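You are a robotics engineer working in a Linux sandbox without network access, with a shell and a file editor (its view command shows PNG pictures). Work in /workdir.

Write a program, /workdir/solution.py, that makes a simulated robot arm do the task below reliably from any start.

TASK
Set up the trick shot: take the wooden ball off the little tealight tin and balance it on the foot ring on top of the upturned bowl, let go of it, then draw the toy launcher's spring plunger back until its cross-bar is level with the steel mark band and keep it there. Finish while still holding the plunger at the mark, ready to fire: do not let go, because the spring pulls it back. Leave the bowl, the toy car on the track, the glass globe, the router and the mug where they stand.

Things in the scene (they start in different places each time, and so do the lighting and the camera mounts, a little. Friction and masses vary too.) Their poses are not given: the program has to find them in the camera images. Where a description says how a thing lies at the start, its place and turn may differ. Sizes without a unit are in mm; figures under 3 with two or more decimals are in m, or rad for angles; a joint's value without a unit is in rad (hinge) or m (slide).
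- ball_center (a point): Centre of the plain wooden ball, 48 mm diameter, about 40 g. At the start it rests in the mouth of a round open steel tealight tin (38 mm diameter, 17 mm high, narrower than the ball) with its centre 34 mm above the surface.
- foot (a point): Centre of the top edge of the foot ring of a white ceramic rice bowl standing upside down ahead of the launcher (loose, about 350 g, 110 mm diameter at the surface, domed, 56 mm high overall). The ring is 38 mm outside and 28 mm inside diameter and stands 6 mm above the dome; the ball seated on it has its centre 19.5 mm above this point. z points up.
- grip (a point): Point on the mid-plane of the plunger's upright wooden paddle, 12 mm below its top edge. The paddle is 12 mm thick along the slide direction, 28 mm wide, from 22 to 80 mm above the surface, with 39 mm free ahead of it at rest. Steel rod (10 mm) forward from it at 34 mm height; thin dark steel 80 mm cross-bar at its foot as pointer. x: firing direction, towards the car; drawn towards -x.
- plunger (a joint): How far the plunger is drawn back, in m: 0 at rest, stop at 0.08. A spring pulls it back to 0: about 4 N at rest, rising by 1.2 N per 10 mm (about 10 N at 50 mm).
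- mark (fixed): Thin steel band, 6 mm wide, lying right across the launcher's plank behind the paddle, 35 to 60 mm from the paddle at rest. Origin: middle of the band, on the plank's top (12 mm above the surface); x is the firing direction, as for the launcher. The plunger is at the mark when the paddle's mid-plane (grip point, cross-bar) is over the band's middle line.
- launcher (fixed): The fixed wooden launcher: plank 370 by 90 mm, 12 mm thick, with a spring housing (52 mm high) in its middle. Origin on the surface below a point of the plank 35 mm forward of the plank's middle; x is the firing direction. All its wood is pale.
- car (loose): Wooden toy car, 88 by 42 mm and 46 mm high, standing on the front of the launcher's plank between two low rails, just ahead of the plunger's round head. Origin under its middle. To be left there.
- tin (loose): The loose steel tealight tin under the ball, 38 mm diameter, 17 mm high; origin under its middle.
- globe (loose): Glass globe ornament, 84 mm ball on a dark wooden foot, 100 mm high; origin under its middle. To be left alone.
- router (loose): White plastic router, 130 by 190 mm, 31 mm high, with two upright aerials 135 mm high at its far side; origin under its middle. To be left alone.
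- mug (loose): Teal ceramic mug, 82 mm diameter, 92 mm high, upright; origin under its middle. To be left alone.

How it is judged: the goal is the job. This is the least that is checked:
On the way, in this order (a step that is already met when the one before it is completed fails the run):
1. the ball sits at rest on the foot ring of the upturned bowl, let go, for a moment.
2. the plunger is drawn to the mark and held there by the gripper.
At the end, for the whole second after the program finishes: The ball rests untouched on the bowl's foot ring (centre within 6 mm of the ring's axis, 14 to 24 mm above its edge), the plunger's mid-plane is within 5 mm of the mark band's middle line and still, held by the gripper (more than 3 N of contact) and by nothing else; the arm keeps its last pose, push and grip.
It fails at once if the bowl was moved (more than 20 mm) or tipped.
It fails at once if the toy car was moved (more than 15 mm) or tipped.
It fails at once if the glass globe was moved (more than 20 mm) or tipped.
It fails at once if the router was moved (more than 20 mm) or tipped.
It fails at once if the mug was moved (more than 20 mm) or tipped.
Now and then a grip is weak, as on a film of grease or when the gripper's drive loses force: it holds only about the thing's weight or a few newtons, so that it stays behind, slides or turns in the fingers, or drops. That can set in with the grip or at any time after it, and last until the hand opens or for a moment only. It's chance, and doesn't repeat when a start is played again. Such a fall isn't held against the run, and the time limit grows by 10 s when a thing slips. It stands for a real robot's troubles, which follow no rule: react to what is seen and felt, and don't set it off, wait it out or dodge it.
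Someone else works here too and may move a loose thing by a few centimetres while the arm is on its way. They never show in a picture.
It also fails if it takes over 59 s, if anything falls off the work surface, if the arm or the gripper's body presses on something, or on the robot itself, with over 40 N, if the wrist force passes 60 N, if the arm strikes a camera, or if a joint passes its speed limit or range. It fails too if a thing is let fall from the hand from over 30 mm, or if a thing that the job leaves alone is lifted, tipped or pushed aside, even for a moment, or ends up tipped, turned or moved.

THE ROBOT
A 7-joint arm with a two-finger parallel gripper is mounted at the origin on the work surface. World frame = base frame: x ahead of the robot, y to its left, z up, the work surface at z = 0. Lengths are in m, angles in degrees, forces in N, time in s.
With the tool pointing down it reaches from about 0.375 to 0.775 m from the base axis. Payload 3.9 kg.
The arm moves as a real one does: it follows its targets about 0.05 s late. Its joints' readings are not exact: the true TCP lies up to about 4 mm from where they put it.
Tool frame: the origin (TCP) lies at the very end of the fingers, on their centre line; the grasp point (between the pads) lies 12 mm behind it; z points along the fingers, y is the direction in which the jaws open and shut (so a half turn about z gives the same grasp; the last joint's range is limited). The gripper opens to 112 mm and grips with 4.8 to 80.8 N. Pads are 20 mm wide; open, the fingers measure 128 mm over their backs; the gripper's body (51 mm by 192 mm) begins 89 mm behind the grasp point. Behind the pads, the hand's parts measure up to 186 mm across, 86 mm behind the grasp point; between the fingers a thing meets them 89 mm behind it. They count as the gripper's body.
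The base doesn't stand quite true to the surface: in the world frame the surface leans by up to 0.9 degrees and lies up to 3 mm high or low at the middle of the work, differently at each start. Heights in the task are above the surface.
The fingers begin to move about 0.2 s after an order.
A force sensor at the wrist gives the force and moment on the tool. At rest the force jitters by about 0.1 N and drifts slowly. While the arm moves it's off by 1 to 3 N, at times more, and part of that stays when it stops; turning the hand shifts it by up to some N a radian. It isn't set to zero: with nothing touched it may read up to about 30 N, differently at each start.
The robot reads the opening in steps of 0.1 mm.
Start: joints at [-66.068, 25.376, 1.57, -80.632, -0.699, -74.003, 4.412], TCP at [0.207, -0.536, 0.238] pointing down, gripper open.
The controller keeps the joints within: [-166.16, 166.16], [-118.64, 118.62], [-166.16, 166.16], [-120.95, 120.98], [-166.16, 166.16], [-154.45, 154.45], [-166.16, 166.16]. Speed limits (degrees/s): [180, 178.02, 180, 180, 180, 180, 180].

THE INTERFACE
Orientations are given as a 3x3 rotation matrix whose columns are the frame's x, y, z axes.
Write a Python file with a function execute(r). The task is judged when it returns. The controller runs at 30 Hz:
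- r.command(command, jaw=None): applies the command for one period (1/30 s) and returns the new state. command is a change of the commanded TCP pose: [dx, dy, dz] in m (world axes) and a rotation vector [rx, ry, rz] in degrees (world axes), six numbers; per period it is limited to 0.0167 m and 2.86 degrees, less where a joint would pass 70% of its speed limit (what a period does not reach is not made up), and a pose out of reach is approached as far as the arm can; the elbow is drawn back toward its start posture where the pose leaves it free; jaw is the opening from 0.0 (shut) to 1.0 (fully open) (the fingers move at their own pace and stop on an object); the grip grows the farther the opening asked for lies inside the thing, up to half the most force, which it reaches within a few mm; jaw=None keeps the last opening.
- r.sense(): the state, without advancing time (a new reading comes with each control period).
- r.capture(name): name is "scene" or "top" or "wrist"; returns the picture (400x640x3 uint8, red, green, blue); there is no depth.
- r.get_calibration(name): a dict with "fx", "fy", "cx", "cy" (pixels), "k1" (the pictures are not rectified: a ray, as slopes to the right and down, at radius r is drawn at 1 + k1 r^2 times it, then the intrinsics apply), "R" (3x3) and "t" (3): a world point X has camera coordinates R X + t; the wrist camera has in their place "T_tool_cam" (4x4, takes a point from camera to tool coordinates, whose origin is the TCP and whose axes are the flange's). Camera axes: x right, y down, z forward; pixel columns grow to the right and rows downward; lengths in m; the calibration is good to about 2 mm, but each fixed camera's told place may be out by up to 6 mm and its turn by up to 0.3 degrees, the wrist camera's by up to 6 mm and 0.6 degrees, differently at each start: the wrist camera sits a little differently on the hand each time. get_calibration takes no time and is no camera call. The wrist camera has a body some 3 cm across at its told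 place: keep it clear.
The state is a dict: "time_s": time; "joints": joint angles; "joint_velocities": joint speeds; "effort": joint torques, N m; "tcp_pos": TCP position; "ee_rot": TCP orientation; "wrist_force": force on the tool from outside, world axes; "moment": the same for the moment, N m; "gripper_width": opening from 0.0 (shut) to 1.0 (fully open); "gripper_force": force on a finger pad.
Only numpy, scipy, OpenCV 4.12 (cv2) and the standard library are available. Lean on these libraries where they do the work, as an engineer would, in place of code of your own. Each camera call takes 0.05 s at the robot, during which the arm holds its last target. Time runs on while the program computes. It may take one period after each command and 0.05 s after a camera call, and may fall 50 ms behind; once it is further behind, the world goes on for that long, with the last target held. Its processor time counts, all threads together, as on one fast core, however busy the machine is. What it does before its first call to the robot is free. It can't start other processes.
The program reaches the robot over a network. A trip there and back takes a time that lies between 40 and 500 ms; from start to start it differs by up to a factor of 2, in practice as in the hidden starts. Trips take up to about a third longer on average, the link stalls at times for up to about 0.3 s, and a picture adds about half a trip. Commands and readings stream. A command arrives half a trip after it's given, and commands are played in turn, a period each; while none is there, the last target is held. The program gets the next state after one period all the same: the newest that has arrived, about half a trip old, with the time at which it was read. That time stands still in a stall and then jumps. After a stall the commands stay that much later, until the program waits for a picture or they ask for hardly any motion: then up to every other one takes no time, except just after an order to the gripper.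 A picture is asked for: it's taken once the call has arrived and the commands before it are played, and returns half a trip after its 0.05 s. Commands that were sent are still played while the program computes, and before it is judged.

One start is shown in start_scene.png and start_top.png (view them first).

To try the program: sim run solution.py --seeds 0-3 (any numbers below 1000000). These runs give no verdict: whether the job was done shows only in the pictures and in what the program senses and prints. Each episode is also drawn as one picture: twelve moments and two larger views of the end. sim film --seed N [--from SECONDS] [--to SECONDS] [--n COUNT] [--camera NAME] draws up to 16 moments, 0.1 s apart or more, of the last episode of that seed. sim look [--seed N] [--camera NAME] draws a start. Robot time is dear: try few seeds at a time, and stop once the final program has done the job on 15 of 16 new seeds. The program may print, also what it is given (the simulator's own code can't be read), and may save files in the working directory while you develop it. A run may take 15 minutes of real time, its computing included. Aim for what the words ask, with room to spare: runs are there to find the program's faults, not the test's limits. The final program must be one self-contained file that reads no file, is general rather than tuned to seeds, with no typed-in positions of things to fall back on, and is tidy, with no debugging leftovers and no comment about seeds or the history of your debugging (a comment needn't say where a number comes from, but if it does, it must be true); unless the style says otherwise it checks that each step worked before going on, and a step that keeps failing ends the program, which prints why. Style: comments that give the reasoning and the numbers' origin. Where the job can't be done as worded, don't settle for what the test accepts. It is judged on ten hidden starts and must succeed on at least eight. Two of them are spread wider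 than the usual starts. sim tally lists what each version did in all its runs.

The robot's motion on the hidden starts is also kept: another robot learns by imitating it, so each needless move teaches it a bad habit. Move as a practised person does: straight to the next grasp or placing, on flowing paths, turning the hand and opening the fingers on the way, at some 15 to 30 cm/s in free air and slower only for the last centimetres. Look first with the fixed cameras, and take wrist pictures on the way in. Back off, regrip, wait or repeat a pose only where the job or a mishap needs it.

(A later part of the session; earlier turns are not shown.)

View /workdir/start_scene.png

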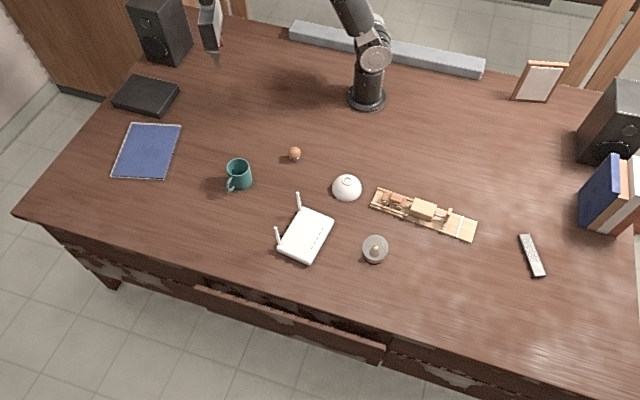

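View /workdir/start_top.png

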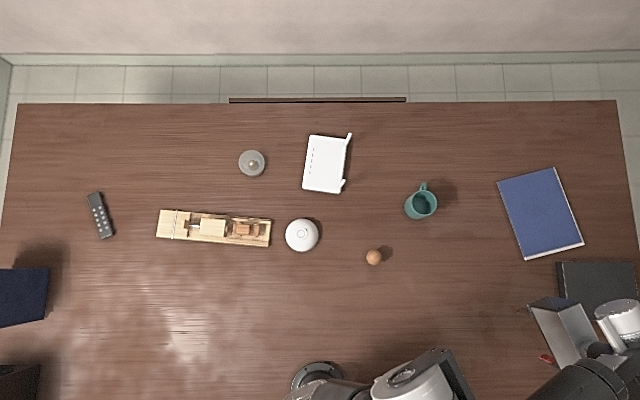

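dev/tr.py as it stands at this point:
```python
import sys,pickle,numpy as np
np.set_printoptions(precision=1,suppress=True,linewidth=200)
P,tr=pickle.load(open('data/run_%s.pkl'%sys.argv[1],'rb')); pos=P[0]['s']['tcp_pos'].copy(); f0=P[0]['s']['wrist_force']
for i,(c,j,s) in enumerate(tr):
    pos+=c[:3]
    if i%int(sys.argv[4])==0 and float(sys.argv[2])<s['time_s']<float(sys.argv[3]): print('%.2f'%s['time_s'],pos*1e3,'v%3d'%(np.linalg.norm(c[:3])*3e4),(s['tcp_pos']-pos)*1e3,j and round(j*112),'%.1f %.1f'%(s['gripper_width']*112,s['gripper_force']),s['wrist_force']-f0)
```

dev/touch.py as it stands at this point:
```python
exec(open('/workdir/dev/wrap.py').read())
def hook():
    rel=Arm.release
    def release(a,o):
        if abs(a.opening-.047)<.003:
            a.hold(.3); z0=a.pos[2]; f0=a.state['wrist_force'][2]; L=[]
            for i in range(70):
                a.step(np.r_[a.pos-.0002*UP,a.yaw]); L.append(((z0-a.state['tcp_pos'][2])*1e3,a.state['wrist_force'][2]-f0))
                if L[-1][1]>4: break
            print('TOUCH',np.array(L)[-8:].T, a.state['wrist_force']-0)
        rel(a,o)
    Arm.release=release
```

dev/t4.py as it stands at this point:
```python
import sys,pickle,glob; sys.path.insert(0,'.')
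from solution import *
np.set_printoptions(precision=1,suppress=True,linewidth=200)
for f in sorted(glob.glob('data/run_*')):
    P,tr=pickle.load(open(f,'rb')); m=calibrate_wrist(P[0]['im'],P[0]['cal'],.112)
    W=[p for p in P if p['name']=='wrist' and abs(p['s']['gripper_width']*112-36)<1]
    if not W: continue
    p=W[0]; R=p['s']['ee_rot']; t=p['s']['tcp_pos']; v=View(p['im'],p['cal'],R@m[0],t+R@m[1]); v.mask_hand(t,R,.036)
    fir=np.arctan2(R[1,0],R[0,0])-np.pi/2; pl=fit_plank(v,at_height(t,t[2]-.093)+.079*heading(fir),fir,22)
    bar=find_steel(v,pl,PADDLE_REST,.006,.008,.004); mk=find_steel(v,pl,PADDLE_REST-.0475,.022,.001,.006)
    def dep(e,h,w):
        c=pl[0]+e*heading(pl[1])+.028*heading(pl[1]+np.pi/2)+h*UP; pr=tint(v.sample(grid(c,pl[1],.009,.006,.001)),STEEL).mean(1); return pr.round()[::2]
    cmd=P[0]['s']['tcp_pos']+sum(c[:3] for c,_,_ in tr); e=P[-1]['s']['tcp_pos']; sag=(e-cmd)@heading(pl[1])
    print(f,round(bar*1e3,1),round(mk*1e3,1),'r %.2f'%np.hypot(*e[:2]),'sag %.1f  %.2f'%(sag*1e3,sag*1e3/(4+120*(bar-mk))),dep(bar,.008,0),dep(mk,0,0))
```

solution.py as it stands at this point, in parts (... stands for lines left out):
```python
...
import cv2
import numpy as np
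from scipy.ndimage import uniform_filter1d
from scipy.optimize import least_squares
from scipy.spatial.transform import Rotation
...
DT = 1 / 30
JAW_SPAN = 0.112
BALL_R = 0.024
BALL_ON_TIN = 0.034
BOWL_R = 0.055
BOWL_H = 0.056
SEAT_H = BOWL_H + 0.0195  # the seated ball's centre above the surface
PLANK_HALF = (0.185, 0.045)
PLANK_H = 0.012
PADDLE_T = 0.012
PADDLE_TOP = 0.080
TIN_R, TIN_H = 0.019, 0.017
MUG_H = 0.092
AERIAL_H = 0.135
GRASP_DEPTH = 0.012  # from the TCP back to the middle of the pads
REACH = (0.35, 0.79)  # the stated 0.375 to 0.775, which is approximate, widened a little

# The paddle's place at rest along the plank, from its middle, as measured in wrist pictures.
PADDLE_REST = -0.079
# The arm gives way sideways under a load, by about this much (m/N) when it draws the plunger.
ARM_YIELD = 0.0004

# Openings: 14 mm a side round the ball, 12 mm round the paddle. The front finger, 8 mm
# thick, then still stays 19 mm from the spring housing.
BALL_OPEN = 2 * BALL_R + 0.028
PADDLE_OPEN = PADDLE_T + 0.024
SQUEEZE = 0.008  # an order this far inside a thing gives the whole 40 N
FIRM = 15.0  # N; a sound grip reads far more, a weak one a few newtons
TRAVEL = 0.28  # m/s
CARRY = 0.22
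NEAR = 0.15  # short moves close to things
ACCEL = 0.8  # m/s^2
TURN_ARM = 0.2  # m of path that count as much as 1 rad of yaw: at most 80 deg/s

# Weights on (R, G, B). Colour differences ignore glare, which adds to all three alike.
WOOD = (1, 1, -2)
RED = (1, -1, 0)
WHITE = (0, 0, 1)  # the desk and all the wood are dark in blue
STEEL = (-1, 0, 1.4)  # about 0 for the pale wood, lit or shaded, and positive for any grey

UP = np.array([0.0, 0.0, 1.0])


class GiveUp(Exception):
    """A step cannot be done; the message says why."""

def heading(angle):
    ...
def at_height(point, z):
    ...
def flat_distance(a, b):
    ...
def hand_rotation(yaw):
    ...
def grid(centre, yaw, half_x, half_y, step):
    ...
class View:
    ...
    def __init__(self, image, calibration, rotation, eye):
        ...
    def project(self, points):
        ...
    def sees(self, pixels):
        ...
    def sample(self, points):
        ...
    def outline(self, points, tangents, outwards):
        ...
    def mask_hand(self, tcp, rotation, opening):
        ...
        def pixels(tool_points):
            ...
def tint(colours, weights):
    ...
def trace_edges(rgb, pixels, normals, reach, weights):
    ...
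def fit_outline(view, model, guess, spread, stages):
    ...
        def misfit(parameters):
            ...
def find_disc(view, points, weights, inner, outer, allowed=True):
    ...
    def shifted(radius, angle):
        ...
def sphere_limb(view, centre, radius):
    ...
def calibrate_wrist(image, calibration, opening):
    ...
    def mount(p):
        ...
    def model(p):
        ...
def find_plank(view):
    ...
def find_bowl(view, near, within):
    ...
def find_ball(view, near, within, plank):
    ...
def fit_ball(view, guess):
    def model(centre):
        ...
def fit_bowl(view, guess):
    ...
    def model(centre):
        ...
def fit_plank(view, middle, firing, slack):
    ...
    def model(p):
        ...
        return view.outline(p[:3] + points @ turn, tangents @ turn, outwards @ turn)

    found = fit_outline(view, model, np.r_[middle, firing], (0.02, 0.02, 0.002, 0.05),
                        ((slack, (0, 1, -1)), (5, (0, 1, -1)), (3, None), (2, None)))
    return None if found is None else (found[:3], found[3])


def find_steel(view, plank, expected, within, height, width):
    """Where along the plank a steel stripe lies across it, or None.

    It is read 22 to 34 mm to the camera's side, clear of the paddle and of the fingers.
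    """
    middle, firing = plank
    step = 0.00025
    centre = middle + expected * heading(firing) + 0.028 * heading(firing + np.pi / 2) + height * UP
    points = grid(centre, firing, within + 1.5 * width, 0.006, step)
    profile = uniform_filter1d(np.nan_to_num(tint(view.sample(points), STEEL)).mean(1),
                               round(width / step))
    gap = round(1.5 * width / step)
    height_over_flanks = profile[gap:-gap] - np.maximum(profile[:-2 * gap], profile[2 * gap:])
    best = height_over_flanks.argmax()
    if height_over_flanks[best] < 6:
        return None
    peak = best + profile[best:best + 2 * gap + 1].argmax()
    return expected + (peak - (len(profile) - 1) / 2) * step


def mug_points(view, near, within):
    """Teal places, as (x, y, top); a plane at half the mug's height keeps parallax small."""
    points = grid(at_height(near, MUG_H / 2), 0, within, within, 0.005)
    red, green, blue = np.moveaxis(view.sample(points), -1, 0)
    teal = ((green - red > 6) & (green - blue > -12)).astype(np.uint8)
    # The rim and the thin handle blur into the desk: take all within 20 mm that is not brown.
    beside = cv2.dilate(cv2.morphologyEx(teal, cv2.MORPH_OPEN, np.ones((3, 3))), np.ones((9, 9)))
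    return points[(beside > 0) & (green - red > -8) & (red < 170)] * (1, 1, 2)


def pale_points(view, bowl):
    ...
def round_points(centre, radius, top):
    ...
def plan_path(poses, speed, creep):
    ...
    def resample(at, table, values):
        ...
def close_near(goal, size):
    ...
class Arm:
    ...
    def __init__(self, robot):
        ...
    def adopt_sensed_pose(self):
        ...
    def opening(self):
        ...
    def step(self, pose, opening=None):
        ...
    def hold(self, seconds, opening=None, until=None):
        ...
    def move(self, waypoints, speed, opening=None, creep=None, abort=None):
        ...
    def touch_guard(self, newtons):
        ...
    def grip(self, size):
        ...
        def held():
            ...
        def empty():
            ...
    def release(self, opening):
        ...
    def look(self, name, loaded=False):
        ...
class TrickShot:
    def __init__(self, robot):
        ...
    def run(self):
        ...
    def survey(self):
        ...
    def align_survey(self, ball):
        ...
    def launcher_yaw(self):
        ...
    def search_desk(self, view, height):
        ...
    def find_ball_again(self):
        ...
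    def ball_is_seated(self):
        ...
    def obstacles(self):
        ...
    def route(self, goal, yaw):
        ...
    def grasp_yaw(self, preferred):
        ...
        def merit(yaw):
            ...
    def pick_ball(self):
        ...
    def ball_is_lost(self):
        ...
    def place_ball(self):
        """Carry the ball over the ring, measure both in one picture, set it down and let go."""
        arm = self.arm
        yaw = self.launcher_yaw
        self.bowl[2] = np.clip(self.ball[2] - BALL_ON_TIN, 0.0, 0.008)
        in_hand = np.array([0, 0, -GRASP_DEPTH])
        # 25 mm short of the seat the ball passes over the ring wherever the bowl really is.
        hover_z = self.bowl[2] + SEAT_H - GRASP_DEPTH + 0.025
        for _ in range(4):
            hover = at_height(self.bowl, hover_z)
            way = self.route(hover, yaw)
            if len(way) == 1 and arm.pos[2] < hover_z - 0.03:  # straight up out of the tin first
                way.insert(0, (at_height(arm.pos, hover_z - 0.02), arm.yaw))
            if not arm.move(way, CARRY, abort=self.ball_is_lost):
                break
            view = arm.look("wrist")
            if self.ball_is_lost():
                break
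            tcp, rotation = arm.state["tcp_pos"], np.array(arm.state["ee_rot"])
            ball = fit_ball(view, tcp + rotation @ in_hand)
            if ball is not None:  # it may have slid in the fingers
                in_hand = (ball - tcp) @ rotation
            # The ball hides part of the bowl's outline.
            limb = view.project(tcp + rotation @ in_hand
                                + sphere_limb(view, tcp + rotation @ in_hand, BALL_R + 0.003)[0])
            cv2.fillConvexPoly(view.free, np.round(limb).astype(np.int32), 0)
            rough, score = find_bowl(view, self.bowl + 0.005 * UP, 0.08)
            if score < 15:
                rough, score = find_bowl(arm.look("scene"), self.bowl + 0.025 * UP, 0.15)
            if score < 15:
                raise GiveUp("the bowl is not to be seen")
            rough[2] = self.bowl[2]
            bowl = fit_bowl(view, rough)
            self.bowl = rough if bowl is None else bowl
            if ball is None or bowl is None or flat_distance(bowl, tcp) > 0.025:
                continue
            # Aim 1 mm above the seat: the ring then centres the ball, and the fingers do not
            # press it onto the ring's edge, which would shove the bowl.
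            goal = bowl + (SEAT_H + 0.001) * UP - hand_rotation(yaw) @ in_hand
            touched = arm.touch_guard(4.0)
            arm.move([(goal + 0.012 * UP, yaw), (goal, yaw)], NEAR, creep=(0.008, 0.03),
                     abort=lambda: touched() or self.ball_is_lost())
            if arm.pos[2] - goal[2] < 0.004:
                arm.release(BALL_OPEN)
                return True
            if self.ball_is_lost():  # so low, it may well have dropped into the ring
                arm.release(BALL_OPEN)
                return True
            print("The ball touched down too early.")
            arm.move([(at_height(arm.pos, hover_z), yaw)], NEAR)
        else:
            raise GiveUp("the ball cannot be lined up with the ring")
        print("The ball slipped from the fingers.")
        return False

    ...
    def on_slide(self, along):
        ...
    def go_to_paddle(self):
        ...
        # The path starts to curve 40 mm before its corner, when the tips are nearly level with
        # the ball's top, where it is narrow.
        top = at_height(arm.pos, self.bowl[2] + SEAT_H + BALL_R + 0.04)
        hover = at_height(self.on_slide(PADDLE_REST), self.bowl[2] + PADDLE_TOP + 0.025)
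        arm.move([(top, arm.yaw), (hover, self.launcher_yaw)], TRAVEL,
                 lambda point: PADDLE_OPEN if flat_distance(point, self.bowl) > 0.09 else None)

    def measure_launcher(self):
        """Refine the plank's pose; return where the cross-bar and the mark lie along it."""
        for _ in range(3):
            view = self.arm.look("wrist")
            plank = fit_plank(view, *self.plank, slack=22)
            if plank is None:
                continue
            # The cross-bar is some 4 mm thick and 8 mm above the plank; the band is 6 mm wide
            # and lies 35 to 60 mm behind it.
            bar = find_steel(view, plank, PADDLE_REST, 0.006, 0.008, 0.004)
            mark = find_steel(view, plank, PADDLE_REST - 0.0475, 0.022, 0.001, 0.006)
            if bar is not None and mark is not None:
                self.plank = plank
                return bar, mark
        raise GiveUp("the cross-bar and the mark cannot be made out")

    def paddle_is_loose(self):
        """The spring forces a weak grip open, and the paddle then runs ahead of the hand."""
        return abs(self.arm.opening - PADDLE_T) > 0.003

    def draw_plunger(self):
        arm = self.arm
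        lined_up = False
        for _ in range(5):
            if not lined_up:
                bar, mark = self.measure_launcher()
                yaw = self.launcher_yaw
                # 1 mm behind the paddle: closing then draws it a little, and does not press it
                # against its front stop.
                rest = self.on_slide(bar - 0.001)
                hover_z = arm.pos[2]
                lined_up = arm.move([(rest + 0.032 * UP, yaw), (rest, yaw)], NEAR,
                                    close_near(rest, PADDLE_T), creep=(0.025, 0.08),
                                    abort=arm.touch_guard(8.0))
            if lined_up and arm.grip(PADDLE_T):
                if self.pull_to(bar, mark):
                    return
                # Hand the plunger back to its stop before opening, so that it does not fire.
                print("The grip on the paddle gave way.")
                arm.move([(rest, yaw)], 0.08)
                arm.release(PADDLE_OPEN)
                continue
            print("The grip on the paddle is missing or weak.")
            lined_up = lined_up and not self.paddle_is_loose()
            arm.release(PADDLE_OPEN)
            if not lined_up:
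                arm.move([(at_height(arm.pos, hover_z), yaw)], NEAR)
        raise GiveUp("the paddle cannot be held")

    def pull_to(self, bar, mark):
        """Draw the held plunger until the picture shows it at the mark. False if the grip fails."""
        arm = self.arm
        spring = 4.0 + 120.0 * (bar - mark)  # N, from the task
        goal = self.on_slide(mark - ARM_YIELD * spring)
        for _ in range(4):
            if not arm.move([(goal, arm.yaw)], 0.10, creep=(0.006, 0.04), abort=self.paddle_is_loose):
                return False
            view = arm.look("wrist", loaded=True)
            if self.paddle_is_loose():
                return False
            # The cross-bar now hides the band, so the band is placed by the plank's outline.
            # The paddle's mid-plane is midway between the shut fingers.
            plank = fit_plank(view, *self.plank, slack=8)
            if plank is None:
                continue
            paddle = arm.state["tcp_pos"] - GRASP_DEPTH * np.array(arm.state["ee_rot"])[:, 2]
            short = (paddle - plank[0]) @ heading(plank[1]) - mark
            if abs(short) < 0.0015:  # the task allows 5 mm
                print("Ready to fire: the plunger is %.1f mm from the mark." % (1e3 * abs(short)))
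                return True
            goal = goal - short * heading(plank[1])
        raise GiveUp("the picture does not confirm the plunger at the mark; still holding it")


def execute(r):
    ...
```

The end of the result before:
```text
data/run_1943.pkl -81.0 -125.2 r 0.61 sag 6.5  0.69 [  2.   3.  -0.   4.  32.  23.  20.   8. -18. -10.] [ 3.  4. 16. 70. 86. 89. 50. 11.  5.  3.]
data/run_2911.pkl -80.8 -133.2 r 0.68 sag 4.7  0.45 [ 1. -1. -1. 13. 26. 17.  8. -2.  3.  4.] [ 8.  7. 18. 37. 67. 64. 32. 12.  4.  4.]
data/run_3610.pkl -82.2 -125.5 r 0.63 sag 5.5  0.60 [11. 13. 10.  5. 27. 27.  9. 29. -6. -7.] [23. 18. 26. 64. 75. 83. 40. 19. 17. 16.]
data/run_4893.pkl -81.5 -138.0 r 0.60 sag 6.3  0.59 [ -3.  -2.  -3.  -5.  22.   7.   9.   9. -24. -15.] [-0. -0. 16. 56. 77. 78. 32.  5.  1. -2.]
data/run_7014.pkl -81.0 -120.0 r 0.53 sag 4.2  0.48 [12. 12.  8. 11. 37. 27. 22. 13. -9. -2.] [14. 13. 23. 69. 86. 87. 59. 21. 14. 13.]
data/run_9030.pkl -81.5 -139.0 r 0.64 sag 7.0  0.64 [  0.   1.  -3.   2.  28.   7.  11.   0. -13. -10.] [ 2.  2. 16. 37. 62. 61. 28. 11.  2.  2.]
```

```bash
cd /workdir; python3 - <<'E'
s=open('solution.py').read()
def rep(a,b):
    global s
    assert s.count(a)==1,(s.count(a),a); s=s.replace(a,b)
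a=s.index('def find_steel'); b=s.index('def mug_points')
s=s[:a]+'''def find_mark(view, plank):
    """Where the steel band lies along the plank, from the plank's middle, or None.

    Bright or dull, the band has no colour, so it is a dip in the wood's warmth. It is read
    15 to 37 mm to the camera's side of the axis, which the fingers leave in view.
    """
    middle, firing = plank
    step, width = 0.00025, 0.006
    expected = PADDLE_REST - 0.0475  # 35 to 60 mm behind the paddle; searched a bit wider
    centre = middle + expected * heading(firing) + 0.026 * heading(firing + np.pi / 2) + 0.001 * UP
    points = grid(centre, firing, 0.022 + 1.5 * width, 0.011, step)
    warmth = np.ma.masked_invalid(tint(view.sample(points), (1, 0, -1))).mean(1).filled(0)
    warmth = uniform_filter1d(warmth, round(width / step))
    # A dip needs wood on both sides of it, which rules out the edge of a shadow.
    gap = round(1.5 * width / step)
    flanks = np.minimum(warmth[:-2 * gap], warmth[2 * gap:])
    depth = flanks - warmth[gap:-gap]
    best = depth.argmax()
    if depth[best] < max(5.0, 0.2 * flanks[best]):
        return None
    bottom = best + warmth[best:best + 2 * gap + 1].argmin()
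    return expected + (bottom - (len(warmth) - 1) / 2) * step


'''+s[b:]
rep('''STEEL = (-1, 0, 1.4)  # about 0 for the pale wood, lit or shaded, and positive for any grey
''','')
a=s.index('    def measure_launcher'); b=s.index('    def paddle_is_loose')
s=s[:a]+'''    def measure_launcher(self):
        """Refine the plank's pose from above the paddle; return the mark's place along it."""
        for _ in range(3):
            view = self.arm.look("wrist")
            plank = fit_plank(view, *self.plank, slack=22)
            mark = None if plank is None else find_mark(view, plank)
            if mark is not None:
                self.plank = plank
                return mark
        raise GiveUp("the plank and its mark cannot be made out")

'''+s[b:]
rep("bar, mark = self.measure_launcher()","mark = self.measure_launcher()")
rep("self.on_slide(bar - 0.001)","self.on_slide(PADDLE_REST - 0.001)")
rep("self.pull_to(bar, mark)","self.pull_to(mark)")
rep("def pull_to(self, bar, mark)","def pull_to(self, mark)")
rep("(bar - mark)  # N","(PADDLE_REST - mark)  # N")
rep("ARM_YIELD = 0.0004","ARM_YIELD = 0.0006")
rep("# The arm gives way sideways under a load, by about this much (m/N) when it draws the plunger.","# How far the arm gives way to the plunger's spring: measured at 0.45 to 0.7 mm/N.")
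rep("abs(short) < 0.0015","abs(short) < 0.002")
rep('''            # Aim 1 mm above the seat: the ring then centres the ball, and the fingers do not
            # press it onto the ring's edge, which would shove the bowl.
            goal = bowl + (SEAT_H + 0.001) * UP - hand_rotation(yaw) @ in_hand
''','''            # Slow touch-downs put the seat 1.7 to 2.5 mm lower than the picture does. Stopping
            # 1 mm short of that lets the ring centre the ball; pressed onto the ring's edge,
            # it would shove the bowl.
            goal = bowl + (SEAT_H - 0.002 + 0.001) * UP - hand_rotation(yaw) @ in_hand
''')
rep('''            if arm.pos[2] - goal[2] < 0.004:
                arm.release(BALL_OPEN)
                return True
            if self.ball_is_lost():  # so low, it may well have dropped into the ring
''','''            # A ball lost this low may well have dropped into the ring: the check will tell.
            if arm.pos[2] - goal[2] < 0.004 or self.ball_is_lost():
''')
open('solution.py','w').write(s)
E
sed -i 's/find_steel/find_mark/' dev/wrap.py
sed -i 's/    bar=find_steel.*/    bar=PADDLE_REST; mk=find_mark(v,pl)/; s/,dep(bar,.008,0),dep(mk,0,0))/)/' dev/t4.py; python3 dev/t4.py
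cat > dev/drop.py <<'E'
exec(open('/workdir/dev/wrap.py').read())
def hook():
    # lose the ball once on the way to the bowl, as a weak grip would
    cmd=Spy.command; st={'n':0}
    def command(s,c,jaw=None):
        if s.r.sense()['gripper_force']>20 and st['n']<999: st['n']+=1
        if st['n']==WHEN: st['n']=999; jaw=.47; st['k']=8; print('DROP',s.r.sense()['time_s'])
        elif st.get('k',0)>0:
            st['k']-=1
            if st['k']==0: jaw=.04/.112
        return cmd(s,c,jaw)
    Spy.command=command
WHEN=18
E
sim run dev/drop.py --seeds 6-7
```

```text
data/run_1943.pkl -79.0 -125.0 r 0.61 sag 6.5  0.68
data/run_2911.pkl -79.0 -133.2 r 0.68 sag 4.7  0.45
data/run_3610.pkl -79.0 -125.2 r 0.63 sag 5.5  0.58
data/run_4893.pkl -79.0 -137.5 r 0.60 sag 6.3  0.58
data/run_7014.pkl -79.0 -119.5 r 0.53 sag 4.2  0.47
data/run_9030.pkl -79.0 -138.8 r 0.64 sag 7.0  0.62
seed 6: ran (16.48 s, 0.23 s of it while the program computed)
  peaks (forces smoothed over 0.04 s; joint_speed as a share of its limit): {'wrist_N': 17.02, 'joint_speed': 0.2}
  printed:
      0.38 find_disc [[428.1, 453.8, 12.0], 3528.300048828125]
      0.38 find_disc [[440.9, 9.2, 12.0], 64539.1015625]
      0.45 find_disc [[512.0, -436.0, 34.0], 54043.8984375]
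      2.66 find_disc [[512.0, -424.0, 34.0], 57859.3984375]
      2.66 fit_ball [514.1, -435.9, 35.9]
      6.76 fit_ball [444.7, 9.5, 101.6]
      6.76 find_disc [[434.0, 12.3, 6.9], 51675.80078125]
      6.81 fit_bowl [441.6, 3.2, 1.6]
      10.08 find_disc [[441.6, 7.2, 77.1], 60921.8984375]
      10.20 fit_plank [[450.6, 272.8, 13.5], -1621.6]
      10.20 find_mark -115.2
    DROP 11.7333
    The grip on the paddle gave way.
      14.57 fit_plank [[451.4, 272.8, 13.5], -1623.9]
      15.16 fit_plank [[451.5, 273.0, 13.5], -1623.9]
    Ready to fire: the plunger is 0.1 mm from the mark.
    end 15.1583 [458.  387.9  58.7] 11.806458519179303 40.51876366138458
    log 4624
seed 7: ran (19.37 s, 0.23 s of it while the program computed)
  peaks (forces smoothed over 0.04 s; joint_speed as a share of its limit): {'wrist_N': 13.27, 'joint_speed': 0.32}
  printed:
      0.36 find_disc [[501.3, 595.4, 12.0], 2746.10009765625]
      0.36 find_disc [[473.7, -68.4, 12.0], 93216.796875]
      0.42 find_disc [[472.0, -184.0, 34.0], 39171.8984375]
      2.83 find_disc [[468.0, -180.0, 34.0], 25815.400390625]
      2.83 fit_ball [470.2, -188.6, 31.1]
    DROP 4.6583
    The ball slipped from the fingers.
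      6.54 find_disc [[468.0, -168.0, 29.0], 29413.099609375]
      6.97 find_disc [[468.0, -168.0, 29.0], 30277.30078125]
      8.59 find_disc [[464.0, -172.0, 29.0], 21539.099609375]
      8.59 fit_ball [469.1, -176.7, 22.3]
      12.40 fit_ball [470.2, -74.9, 97.2]
      12.40 find_disc [[462.9, -70.0, 5.0], 74221.703125]
      12.45 fit_bowl [471.6, -76.4, -1.4]
      15.77 find_disc [[471.6, -72.4, 74.1], 43205.1015625]
      15.89 fit_plank [[508.3, 199.6, 12.5], -1681.7]
      15.89 find_mark -132.2
      18.04 fit_plank [[509.3, 199.6, 12.5], -1682.6]
    Ready to fire: the plunger is 2.0 mm from the mark.
    end 18.0417 [523.3 333.1  57. ] 11.806458519179303 40.430129170417786
    log 4072
seed 6 drawn, picture: /workdir/pics/film_13_6.png
seed 7 drawn, picture: /workdir/pics/film_13_7.png
2 run
```

```bash
cd /workdir; python3 dev/tr.py 4624 3.5 8 3; python3 dev/tr.py 4624 11 15.5 3; python3 dev/tr.py 4072 4.2 10.5 4; python3 -c "
import pickle,cv2,numpy as np
P,_=pickle.load(open('data/run_4072.pkl','rb')); W=[p['im'][...,::-1] for p in P[2:8]]
cv2.imwrite('dev/m.png',np.vstack([np.hstack(W[:3]),np.hstack(W[3:])]))"
```

View /workdir/dev/m.png

```text
3.52 [ 514.1 -435.9   23.9] v  1 [ 0.1 -0.4  1.2] 40 76.0 0.0 [-0.3 -0.3 -0.9]
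3.62 [ 514.1 -435.9   23.9] v  0 [-0.1 -0.2  0.1] 40 74.6 0.0 [-0.8  0.1 -0.1]
3.72 [ 514.1 -435.9   23.9] v  0 [-0.4  0.1  0.1] 40 64.5 0.0 [-1.1  0.2 -0.3]
3.82 [ 514.1 -435.9   23.9] v  0 [-0.7  0.3  0.2] 40 52.3 0.0 [-0.9 -0.   0.1]
3.92 [ 514.1 -435.9   24.4] v 10 [-0.9  0.5 -0.3] None 46.7 40.4 [-0.7  0.2 -0.2]
4.01 [ 514.1 -435.9   28.9] v 66 [-1.2  0.7 -4.7] None 46.7 40.4 [-0.9  0.4 -0.6]
4.12 [ 514.1 -435.9   40.8] v146 [ -0.1   0.1 -15.7] None 47.4 6.6 [-0.5 -0.2 -0.7]
4.22 [ 513.8 -433.9   58.9] v190 [ -1.1  -0.6 -29.4] None 47.5 6.1 [-0.9  0.8 -2.3]
4.33 [ 512.1 -423.4   74.1] v190 [  0.4 -10.6 -26.4] None 47.5 6.1 [-1.   0.4  0.1]
4.42 [ 509.1 -404.3   80.8] v213 [  4.7 -26.4 -13.1] None 47.5 6.1 [-1.7 -0.1  0.8]
4.52 [ 505.7 -383.    82.1] v216 [  6.3 -32.6  -0.9] None 47.5 6.1 [-2.2 -1.4  1.1]
4.62 [ 502.3 -361.6   82.6] v216 [  6.  -31.6   1.9] None 47.5 6.1 [-0.6  0.3  0.2]
4.72 [ 498.8 -340.3   83. ] v216 [  6.  -30.8   1.6] None 47.5 6.1 [-1.2  0.7  0.1]
4.83 [ 495.4 -318.9   83.5] v216 [  5.8 -28.8   1.3] None 47.5 6.1 [-0.1  0.7 -0.3]
4.92 [ 492.  -297.5   83.9] v216 [  5.8 -28.8   1.3] None 47.5 6.1 [ 0.4  0.4 -0.5]
5.01 [ 488.6 -276.1   84.4] v216 [  6.5 -32.4   1.3] None 47.5 6.1 [ 0.6  0.3 -0.2]
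5.12 [ 485.2 -254.8   84.8] v216 [  6.  -28.8   1.4] None 47.5 6.1 [ 1.  -1.  -2.4]
5.22 [ 481.8 -233.4   85.3] v216 [  6.1 -28.7   1.4] None 47.5 6.1 [-2.2 -0.4 -1.1]
5.33 [ 478.4 -212.    85.7] v216 [  6.1 -28.7   1.4] None 47.5 6.1 [-0.5 -0.1 -1.9]
5.42 [ 474.9 -190.7   86.2] v216 [  6.5 -30.5   1.4] None 47.5 6.1 [-0.4 -1.  -1.3]
5.53 [ 471.5 -169.3   86.6] v216 [  6.3 -28.6   1.4] None 47.5 6.1 [-0.4  0.5  1.3]
5.62 [ 468.1 -147.9   87.1] v216 [  6.6 -30.3   1.4] None 47.5 6.1 [-0.5  1.1  0.8]
5.72 [ 464.7 -126.5   87.6] v216 [  6.7 -30.3   1.4] None 47.5 6.1 [-1.2  0.4  0.8]
5.82 [ 461.3 -105.2   88. ] v216 [  6.7 -30.2   1.5] None 47.5 6.1 [-2.2 -0.1  0.4]
5.92 [457.9 -83.8  88.5] v216 [  6.4 -28.6   1.5] None 47.5 6.1 [-1.4  1.  -0.1]
6.02 [454.5 -62.4  88.9] v216 [  6.5 -30.8   1.5] None 47.5 6.1 [-1.9 -0.9 -0.5]
6.12 [451.  -41.1  89.4] v216 [  6.4 -31.5   1.6] None 47.5 6.1 [-2.1 -0.8  0.3]
6.22 [447.7 -20.1  89.8] v205 [  5.8 -30.3   1.7] None 47.5 6.1 [-2.2 -0.1  1. ]
6.32 [445.   -3.2  90.2] v149 [  5.3 -28.4   1.8] None 47.5 6.1 [-1.1  0.9 -0.6]
6.42 [443.5   6.3  90.4] v 70 [  4.1 -18.4   2.1] None 47.5 6.1 [-1.1  1.7  0.4]
6.52 [443.    9.1  90.4] v 12 [ 2.7 -7.5  2.3] None 47.5 6.1 [-1.7  1.  -0.8]
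6.83 [443.    9.2  90.3] v  4 [0.8 0.4 1.5] None 47.5 6.1 [-0.9  0.2 -0.5]
6.94 [442.6   8.2  88. ] v 42 [1.  1.1 3.7] None 47.5 6.1 [-0.8  0.7 -0.2]
7.04 [441.7   5.4  80.9] v 85 [ 2.6  2.3 10.3] None 47.5 6.1 [-1.4  0.5  1.1]
7.14 [441.1   3.9  74.4] v 51 [ 2.4  1.  10.6] None 47.5 6.1 [-0.5  0.   0.3]
7.25 [441.1   3.8  71.1] v 29 [ 0.3 -0.9  4.9] None 47.5 6.1 [-1.5 -0.2 -1.6]
7.35 [441.1   3.8  68.3] v 25 [-0.  -0.7  3.3] None 47.5 6.1 [-1.5  0.2 -0.1]
7.43 [441.1   3.8  66.8] v  8 [ 0.2 -0.4  2.5] None 47.5 6.1 [-0.7  0.5 -0.2]
7.54 [441.1   3.8  66.6] v  0 [ 0.1 -0.3  0.8] 76 47.5 6.1 [-0.4 -0.   0.1]
7.64 [441.1   3.8  66.6] v  0 [-0.5 -0.3  0.3] 76 47.5 6.1 [-0.4  0.3  0. ]
7.74 [441.1   3.8  66.6] v  0 [-1.1 -0.3  0.2] 76 47.5 6.1 [-0.4  0.5  0.6]
7.85 [441.1   3.8  66.6] v  0 [-1.8 -0.5 -0.1] 76 53.4 0.0 [-1.1  0.2  0.3]
7.95 [441.1   3.8  66.7] v  4 [-2.1 -0.6 -0.4] None 65.1 0.0 [-1.3 -0.1  0.3]
11.03 [454.7 352.7  57.5] v  0 [ 0.1 -0.4  3.9] 4 36.0 0.0 [-2.   0.3  0.6]
11.14 [454.7 352.7  57.5] v  0 [-0.2 -0.6 -0.1] 4 36.0 0.0 [-0.8 -0.1 -0.2]
11.23 [454.7 352.7  57.5] v  0 [-0.3 -0.7 -0.2] 4 31.8 0.0 [-1.   0.   0.1]
11.32 [454.7 352.7  57.5] v  0 [-0.5 -0.9 -0.1] 4 21.5 0.0 [-1.   0.1  0.5]
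11.43 [454.7 352.9  57.5] v  4 [-0.5  0.2 -0.1] None 11.8 40.4 [0.6 1.8 1.4]
11.53 [454.8 355.4  57.5] v 42 [-0.7 -2.5 -0. ] None 11.8 40.4 [ 2.5  5.7 -3.3]
11.63 [455.2 363.2  57.5] v 91 [ -1.1 -10.2   0. ] None 11.8 40.4 [ 3.7  5.7 -6.5]
11.73 [455.7 373.1  57.5] v100 [ -1.6 -20.   -0.1] None 11.8 40.4 [-0.3 -4.3 -0.1]
11.83 [456.2 382.6  57.5] v 87 [ -1.7 -24.5  -0.1] None 11.8 40.4 [-2.2 -6.  -1.8]
11.94 [456.5 388.9  57.5] v 51 [ -1.4 -20.4  -0.1] None 11.8 40.4 [-4.6 -7.1  2. ]
12.03 [456.7 392.1  57.5] v 23 [ -1.1 -15.2  -0.2] 40 11.8 40.4 [-5.  -6.8  3.3]
12.13 [456.7 392.9  57.5] v  2 [-0.8 -9.3 -0.2] None 13.3 3.8 [-2.9 -7.5  4.2]
12.50 [456.7 391.6  57.5] v 24 [-0.4 -2.3 -0.2] None 40.2 3.3 [-1.9 -6.8  2.1]
12.60 [456.4 386.2  57.5] v 67 [-0.1  3.2 -0.2] None 40.1 3.1 [-2.3 -6.4  2.2]
12.70 [456.  378.3  57.5] v 80 [-0.4  8.  -1.5] None 40.1 2.6 [-1.1 -4.8  4.6]
12.80 [455.6 370.3  57.5] v 80 [-1.5  9.2 -3. ] None 40.1 2.2 [-0.5 -4.   3.1]
12.90 [455.2 362.3  57.5] v 79 [-1.8  9.  -2.6] None 40.1 1.7 [-0.7 -2.9 -3. ]
13.01 [454.8 355.5  57.5] v 57 [-1.4  7.9 -1.2] None 40.1 0.0 [-1.6 -0.2 -0.6]
13.10 [454.7 352.9  57.5] v 11 [-0.6  4.1  0.2] None 40.0 0.0 [-1.2 -0.6  0.5]
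13.20 [454.7 352.7  57.5] v  0 [-0.   0.2  0.9] 36 40.0 0.0 [-1.  -0.  -0.2]
13.31 [454.7 352.7  57.5] v  0 [ 0.2 -0.2  1. ] 4 40.0 0.0 [-1.1 -0.2  0.1]
13.40 [454.7 352.7  57.5] v  0 [ 0.4 -0.6  1. ] 4 40.0 0.0 [-1.   0.1 -0.3]
13.51 [454.7 352.7  57.5] v  0 [ 0.7 -1.3  1.1] 4 34.2 0.0 [-1.   0.4 -0.3]
13.60 [454.7 352.7  57.5] v  0 [ 1.  -1.8  1.1] 4 23.6 0.0 [-1.   0.1 -0.1]
13.70 [454.7 352.7  57.5] v  0 [1.3 0.2 1.1] 4 11.8 41.1 [-0.6 11.6  1.7]
13.81 [454.7 354.   57.5] v 24 [ 1.2 -1.1  1.1] None 11.8 40.4 [0.8 6.2 1.6]
13.91 [455.  360.1  57.5] v 78 [ 0.9 -7.1  1.3] None 11.8 40.4 [  1.9  -1.9 -10.8]
14.00 [455.5 369.8  57.5] v 99 [  0.5 -14.6   1.3] None 11.8 40.4 [  3.   -5.5 -16.1]
14.11 [456.  379.7  57.5] v 96 [  0.5 -15.5   1.3] None 11.8 40.5 [ -1.   -5.7 -11.2]
14.21 [456.4 387.2  57.5] v 63 [  0.7 -14.7   1.2] None 11.8 40.5 [-2.2 -6.2 -8.7]
14.30 [456.6 391.3  57.5] v 31 [  0.8 -12.1   1.2] None 11.8 40.5 [-2.7 -6.8 -7.7]
14.40 [456.7 392.8  57.5] v  7 [ 1.  -9.4  1.2] None 11.8 40.5 [-2.9 -7.5 -8. ]
14.59 [456.7 393.4  57.5] v  9 [ 1.1 -8.2  1.2] None 11.8 40.5 [-2.  -7.5 -8.4]
14.59 [456.8 394.9  57.5] v 16 [ 1.  -9.7  1.2] None 11.8 40.5 [-2.  -7.5 -8.4]
14.82 [456.9 395.6  57.5] v  1 [  1.  -10.4   1.2] None 11.8 40.5 [-2.4 -7.8 -8.6]
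4.30 [ 470.2 -188.6   27.1] v 91 [-1.2  0.1 -7.5] None 46.7 40.4 [-1.1  0.2 -0.2]
4.43 [ 470.2 -188.4   48. ] v189 [ -2.8   0.5 -23.1] None 46.7 40.4 [ 0.7  0.4 -1.6]
4.57 [ 470.3 -183.    71.8] v163 [ -2.3  -4.8 -23.9] None 46.7 40.4 [-0.4  0.4  0.3]
4.69 [ 470.5 -169.2   81.7] v120 [ -2.4 -15.7 -10.6] 53 46.7 40.4 [-0.5 -2.   1.3]
4.83 [ 470.8 -153.5   83.3] v118 [  2.1 -17.   -0.5] None 46.7 40.4 [-0.7 -0.2  0.7]
4.97 [ 471.  -137.7   84.3] v118 [  0.7 -15.9  -1.1] 40 48.2 0.0 [-0.3  0.4  1. ]
5.10 [ 471.2 -122.    85.3] v118 [ -0.5 -15.6  -1.4] None 52.4 0.0 [-0.4  1.1  0.7]
5.23 [ 471.4 -106.2   86.3] v118 [ -0.7 -15.6  -1.4] None 51.2 0.0 [0.  0.4 0.4]
5.37 [471.6 -92.5  87.2] v 58 [ -0.6 -13.6  -1.3] None 41.2 0.0 [ 0.  -0.8 -0.3]
5.50 [471.6 -92.5  87.2] v  0 [ 0.  -0.7 -0.3] 76 40.1 0.0 [-0.9  0.9  0.5]
5.62 [471.6 -92.5  87.2] v  0 [ 0.7  0.8 -0.1] 76 40.0 0.0 [-0.4  0.3 -0.1]
5.77 [471.6 -92.5  87.2] v  0 [-0.4 -1.   0.1] 76 51.6 0.0 [-0.7 -0.   0.5]
5.90 [471.6 -92.5  87.7] v 10 [-1.4 -0.6 -0.4] None 67.9 0.0 [-0.6  0.4  0.2]
6.03 [471.6 -92.5  95.2] v 91 [-1.4 -0.3 -7.4] None 75.5 0.0 [-0.9  0.2 -0.1]
6.16 [471.6 -92.5 111.4] v117 [ -0.6  -0.2 -16.1] None 76.0 0.0 [-0.3  0.6 -0.9]
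6.30 [471.6 -92.5 119.4] v 27 [ 0.6 -0.4 -5.5] None 76.0 0.0 [-1.8 -0.   1.5]
6.58 [471.6 -92.5 120. ] v  0 [ 0.4 -0.5  1.9] None 76.0 0.0 [-0.3  0.5  0.2]
6.71 [471.6 -92.5 120. ] v  0 [ 0.4 -0.2  2. ] None 76.0 0.0 [-0.3  0.8  0. ]
6.84 [471.6 -92.5 120. ] v  0 [ 0.8 -0.6  2.8] None 76.0 0.0 [-0.3  0.1  0. ]
7.11 [471.6 -93.3 119.7] v 12 [0.3 0.4 1.6] 76 76.0 0.0 [-0.8  0.4 -0. ]
7.24 [471.4 -97.2 118.1] v 43 [0.2 3.3 2.4] 76 76.0 0.0 [-0.5  0.7  0.8]
7.38 [ 471. -105.  115.] v 73 [-0.9  6.5  3.5] 76 76.0 0.0 [-0.7  1.1  0.5]
7.51 [ 470.6 -115.2  111. ] v 83 [-1.6  8.5  4.3] 76 76.0 0.0 [-1.2 -0.2  0. ]
7.64 [ 470.1 -125.6  106.9] v 83 [-1.5  8.8  4.4] 76 76.0 0.0 [ 0.8  0.7 -0.8]
7.77 [ 469.5 -135.9  102.7] v 83 [-1.6  9.4  4.5] 76 76.0 0.0 [0.6 0.1 0.1]
7.91 [ 469.  -146.3   98.6] v 83 [-1.6  8.9  4.3] 76 76.0 0.0 [-0.1  0.7  0.1]
8.04 [ 468.6 -156.4   94.6] v 77 [-1.6  8.7  4.1] 76 76.0 0.0 [-0.1  0.4  0.6]
8.18 [ 468.2 -163.9   91.6] v 48 [-1.7  6.3  3.1] 76 76.0 0.0 [-1.2  0.2 -1. ]
8.31 [ 468.  -167.4   90.2] v 17 [-2.1  2.8  1.6] 76 76.0 0.0 [-0.2 -0.6 -0.3]
8.44 [ 468. -168.   90.] v  0 [-1.5  1.6  0.6] 76 76.0 0.0 [ 0.2  0.8 -0.1]
8.72 [ 468.1 -168.9   87.4] v 42 [0.  1.6 2.8] None 76.0 0.0 [-0.2 -0.3 -0.1]
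8.86 [ 468.6 -172.9   74.6] v131 [ 2.8  3.5 14.3] None 76.0 0.0 [0.4 0.3 1.4]
8.98 [ 469.  -176.    55.2] v149 [ 2.8  1.9 21.1] None 76.0 0.0 [0.8 0.8 0.9]
9.12 [ 469.1 -176.7   35.7] v138 [ 1.2 -1.5 17.9] None 76.0 0.0 [ 0.4 -1.  -1.3]
9.26 [ 469.1 -176.7   22.2] v 79 [ 0.7 -2.5 11.9] None 76.0 0.0 [ 0.3 -0.5 -2. ]
9.38 [ 469.1 -176.7   13.4] v 55 [ 0.2 -1.5  8.1] 40 76.0 0.0 [-0.3  0.4  0. ]
9.53 [ 469.1 -176.7   10.4] v  5 [ 0.2 -0.9  2.7] 40 76.0 0.0 [-0.4 -0.2 -0.1]
9.65 [ 469.1 -176.7   10.3] v  0 [ 0.1 -0.3  0.3] 40 75.1 0.0 [-0.2 -0.   0.6]
9.79 [ 469.1 -176.7   10.3] v  0 [ 0.   0.5 -0.2] 40 60.4 0.0 [-0.1 -0.   0. ]
9.93 [ 469.1 -176.7   10.3] v  0 [-0.3  0.3 -0.6] 40 46.8 40.4 [ 0.1 -0.1  1.8]
10.06 [ 469.1 -176.7   13.1] v 42 [-0.3  0.1 -3.5] None 46.7 40.4 [-0.6  1.7  8.9]
10.18 [ 469.1 -176.7   27.2] v146 [ -0.   -0.3 -16. ] None 46.7 40.4 [ 0.1 -0.3 -1.5]
10.32 [ 469.1 -176.1   53.1] v208 [ -4.5   0.7 -26.4] None 46.9 29.4 [-1.2  0.3 -2.2]
10.46 [ 469.2 -171.2   75.1] v134 [ -3.6  -4.8 -20.7] None 46.9 27.5 [ 1.4 -0.3  0.4]
```

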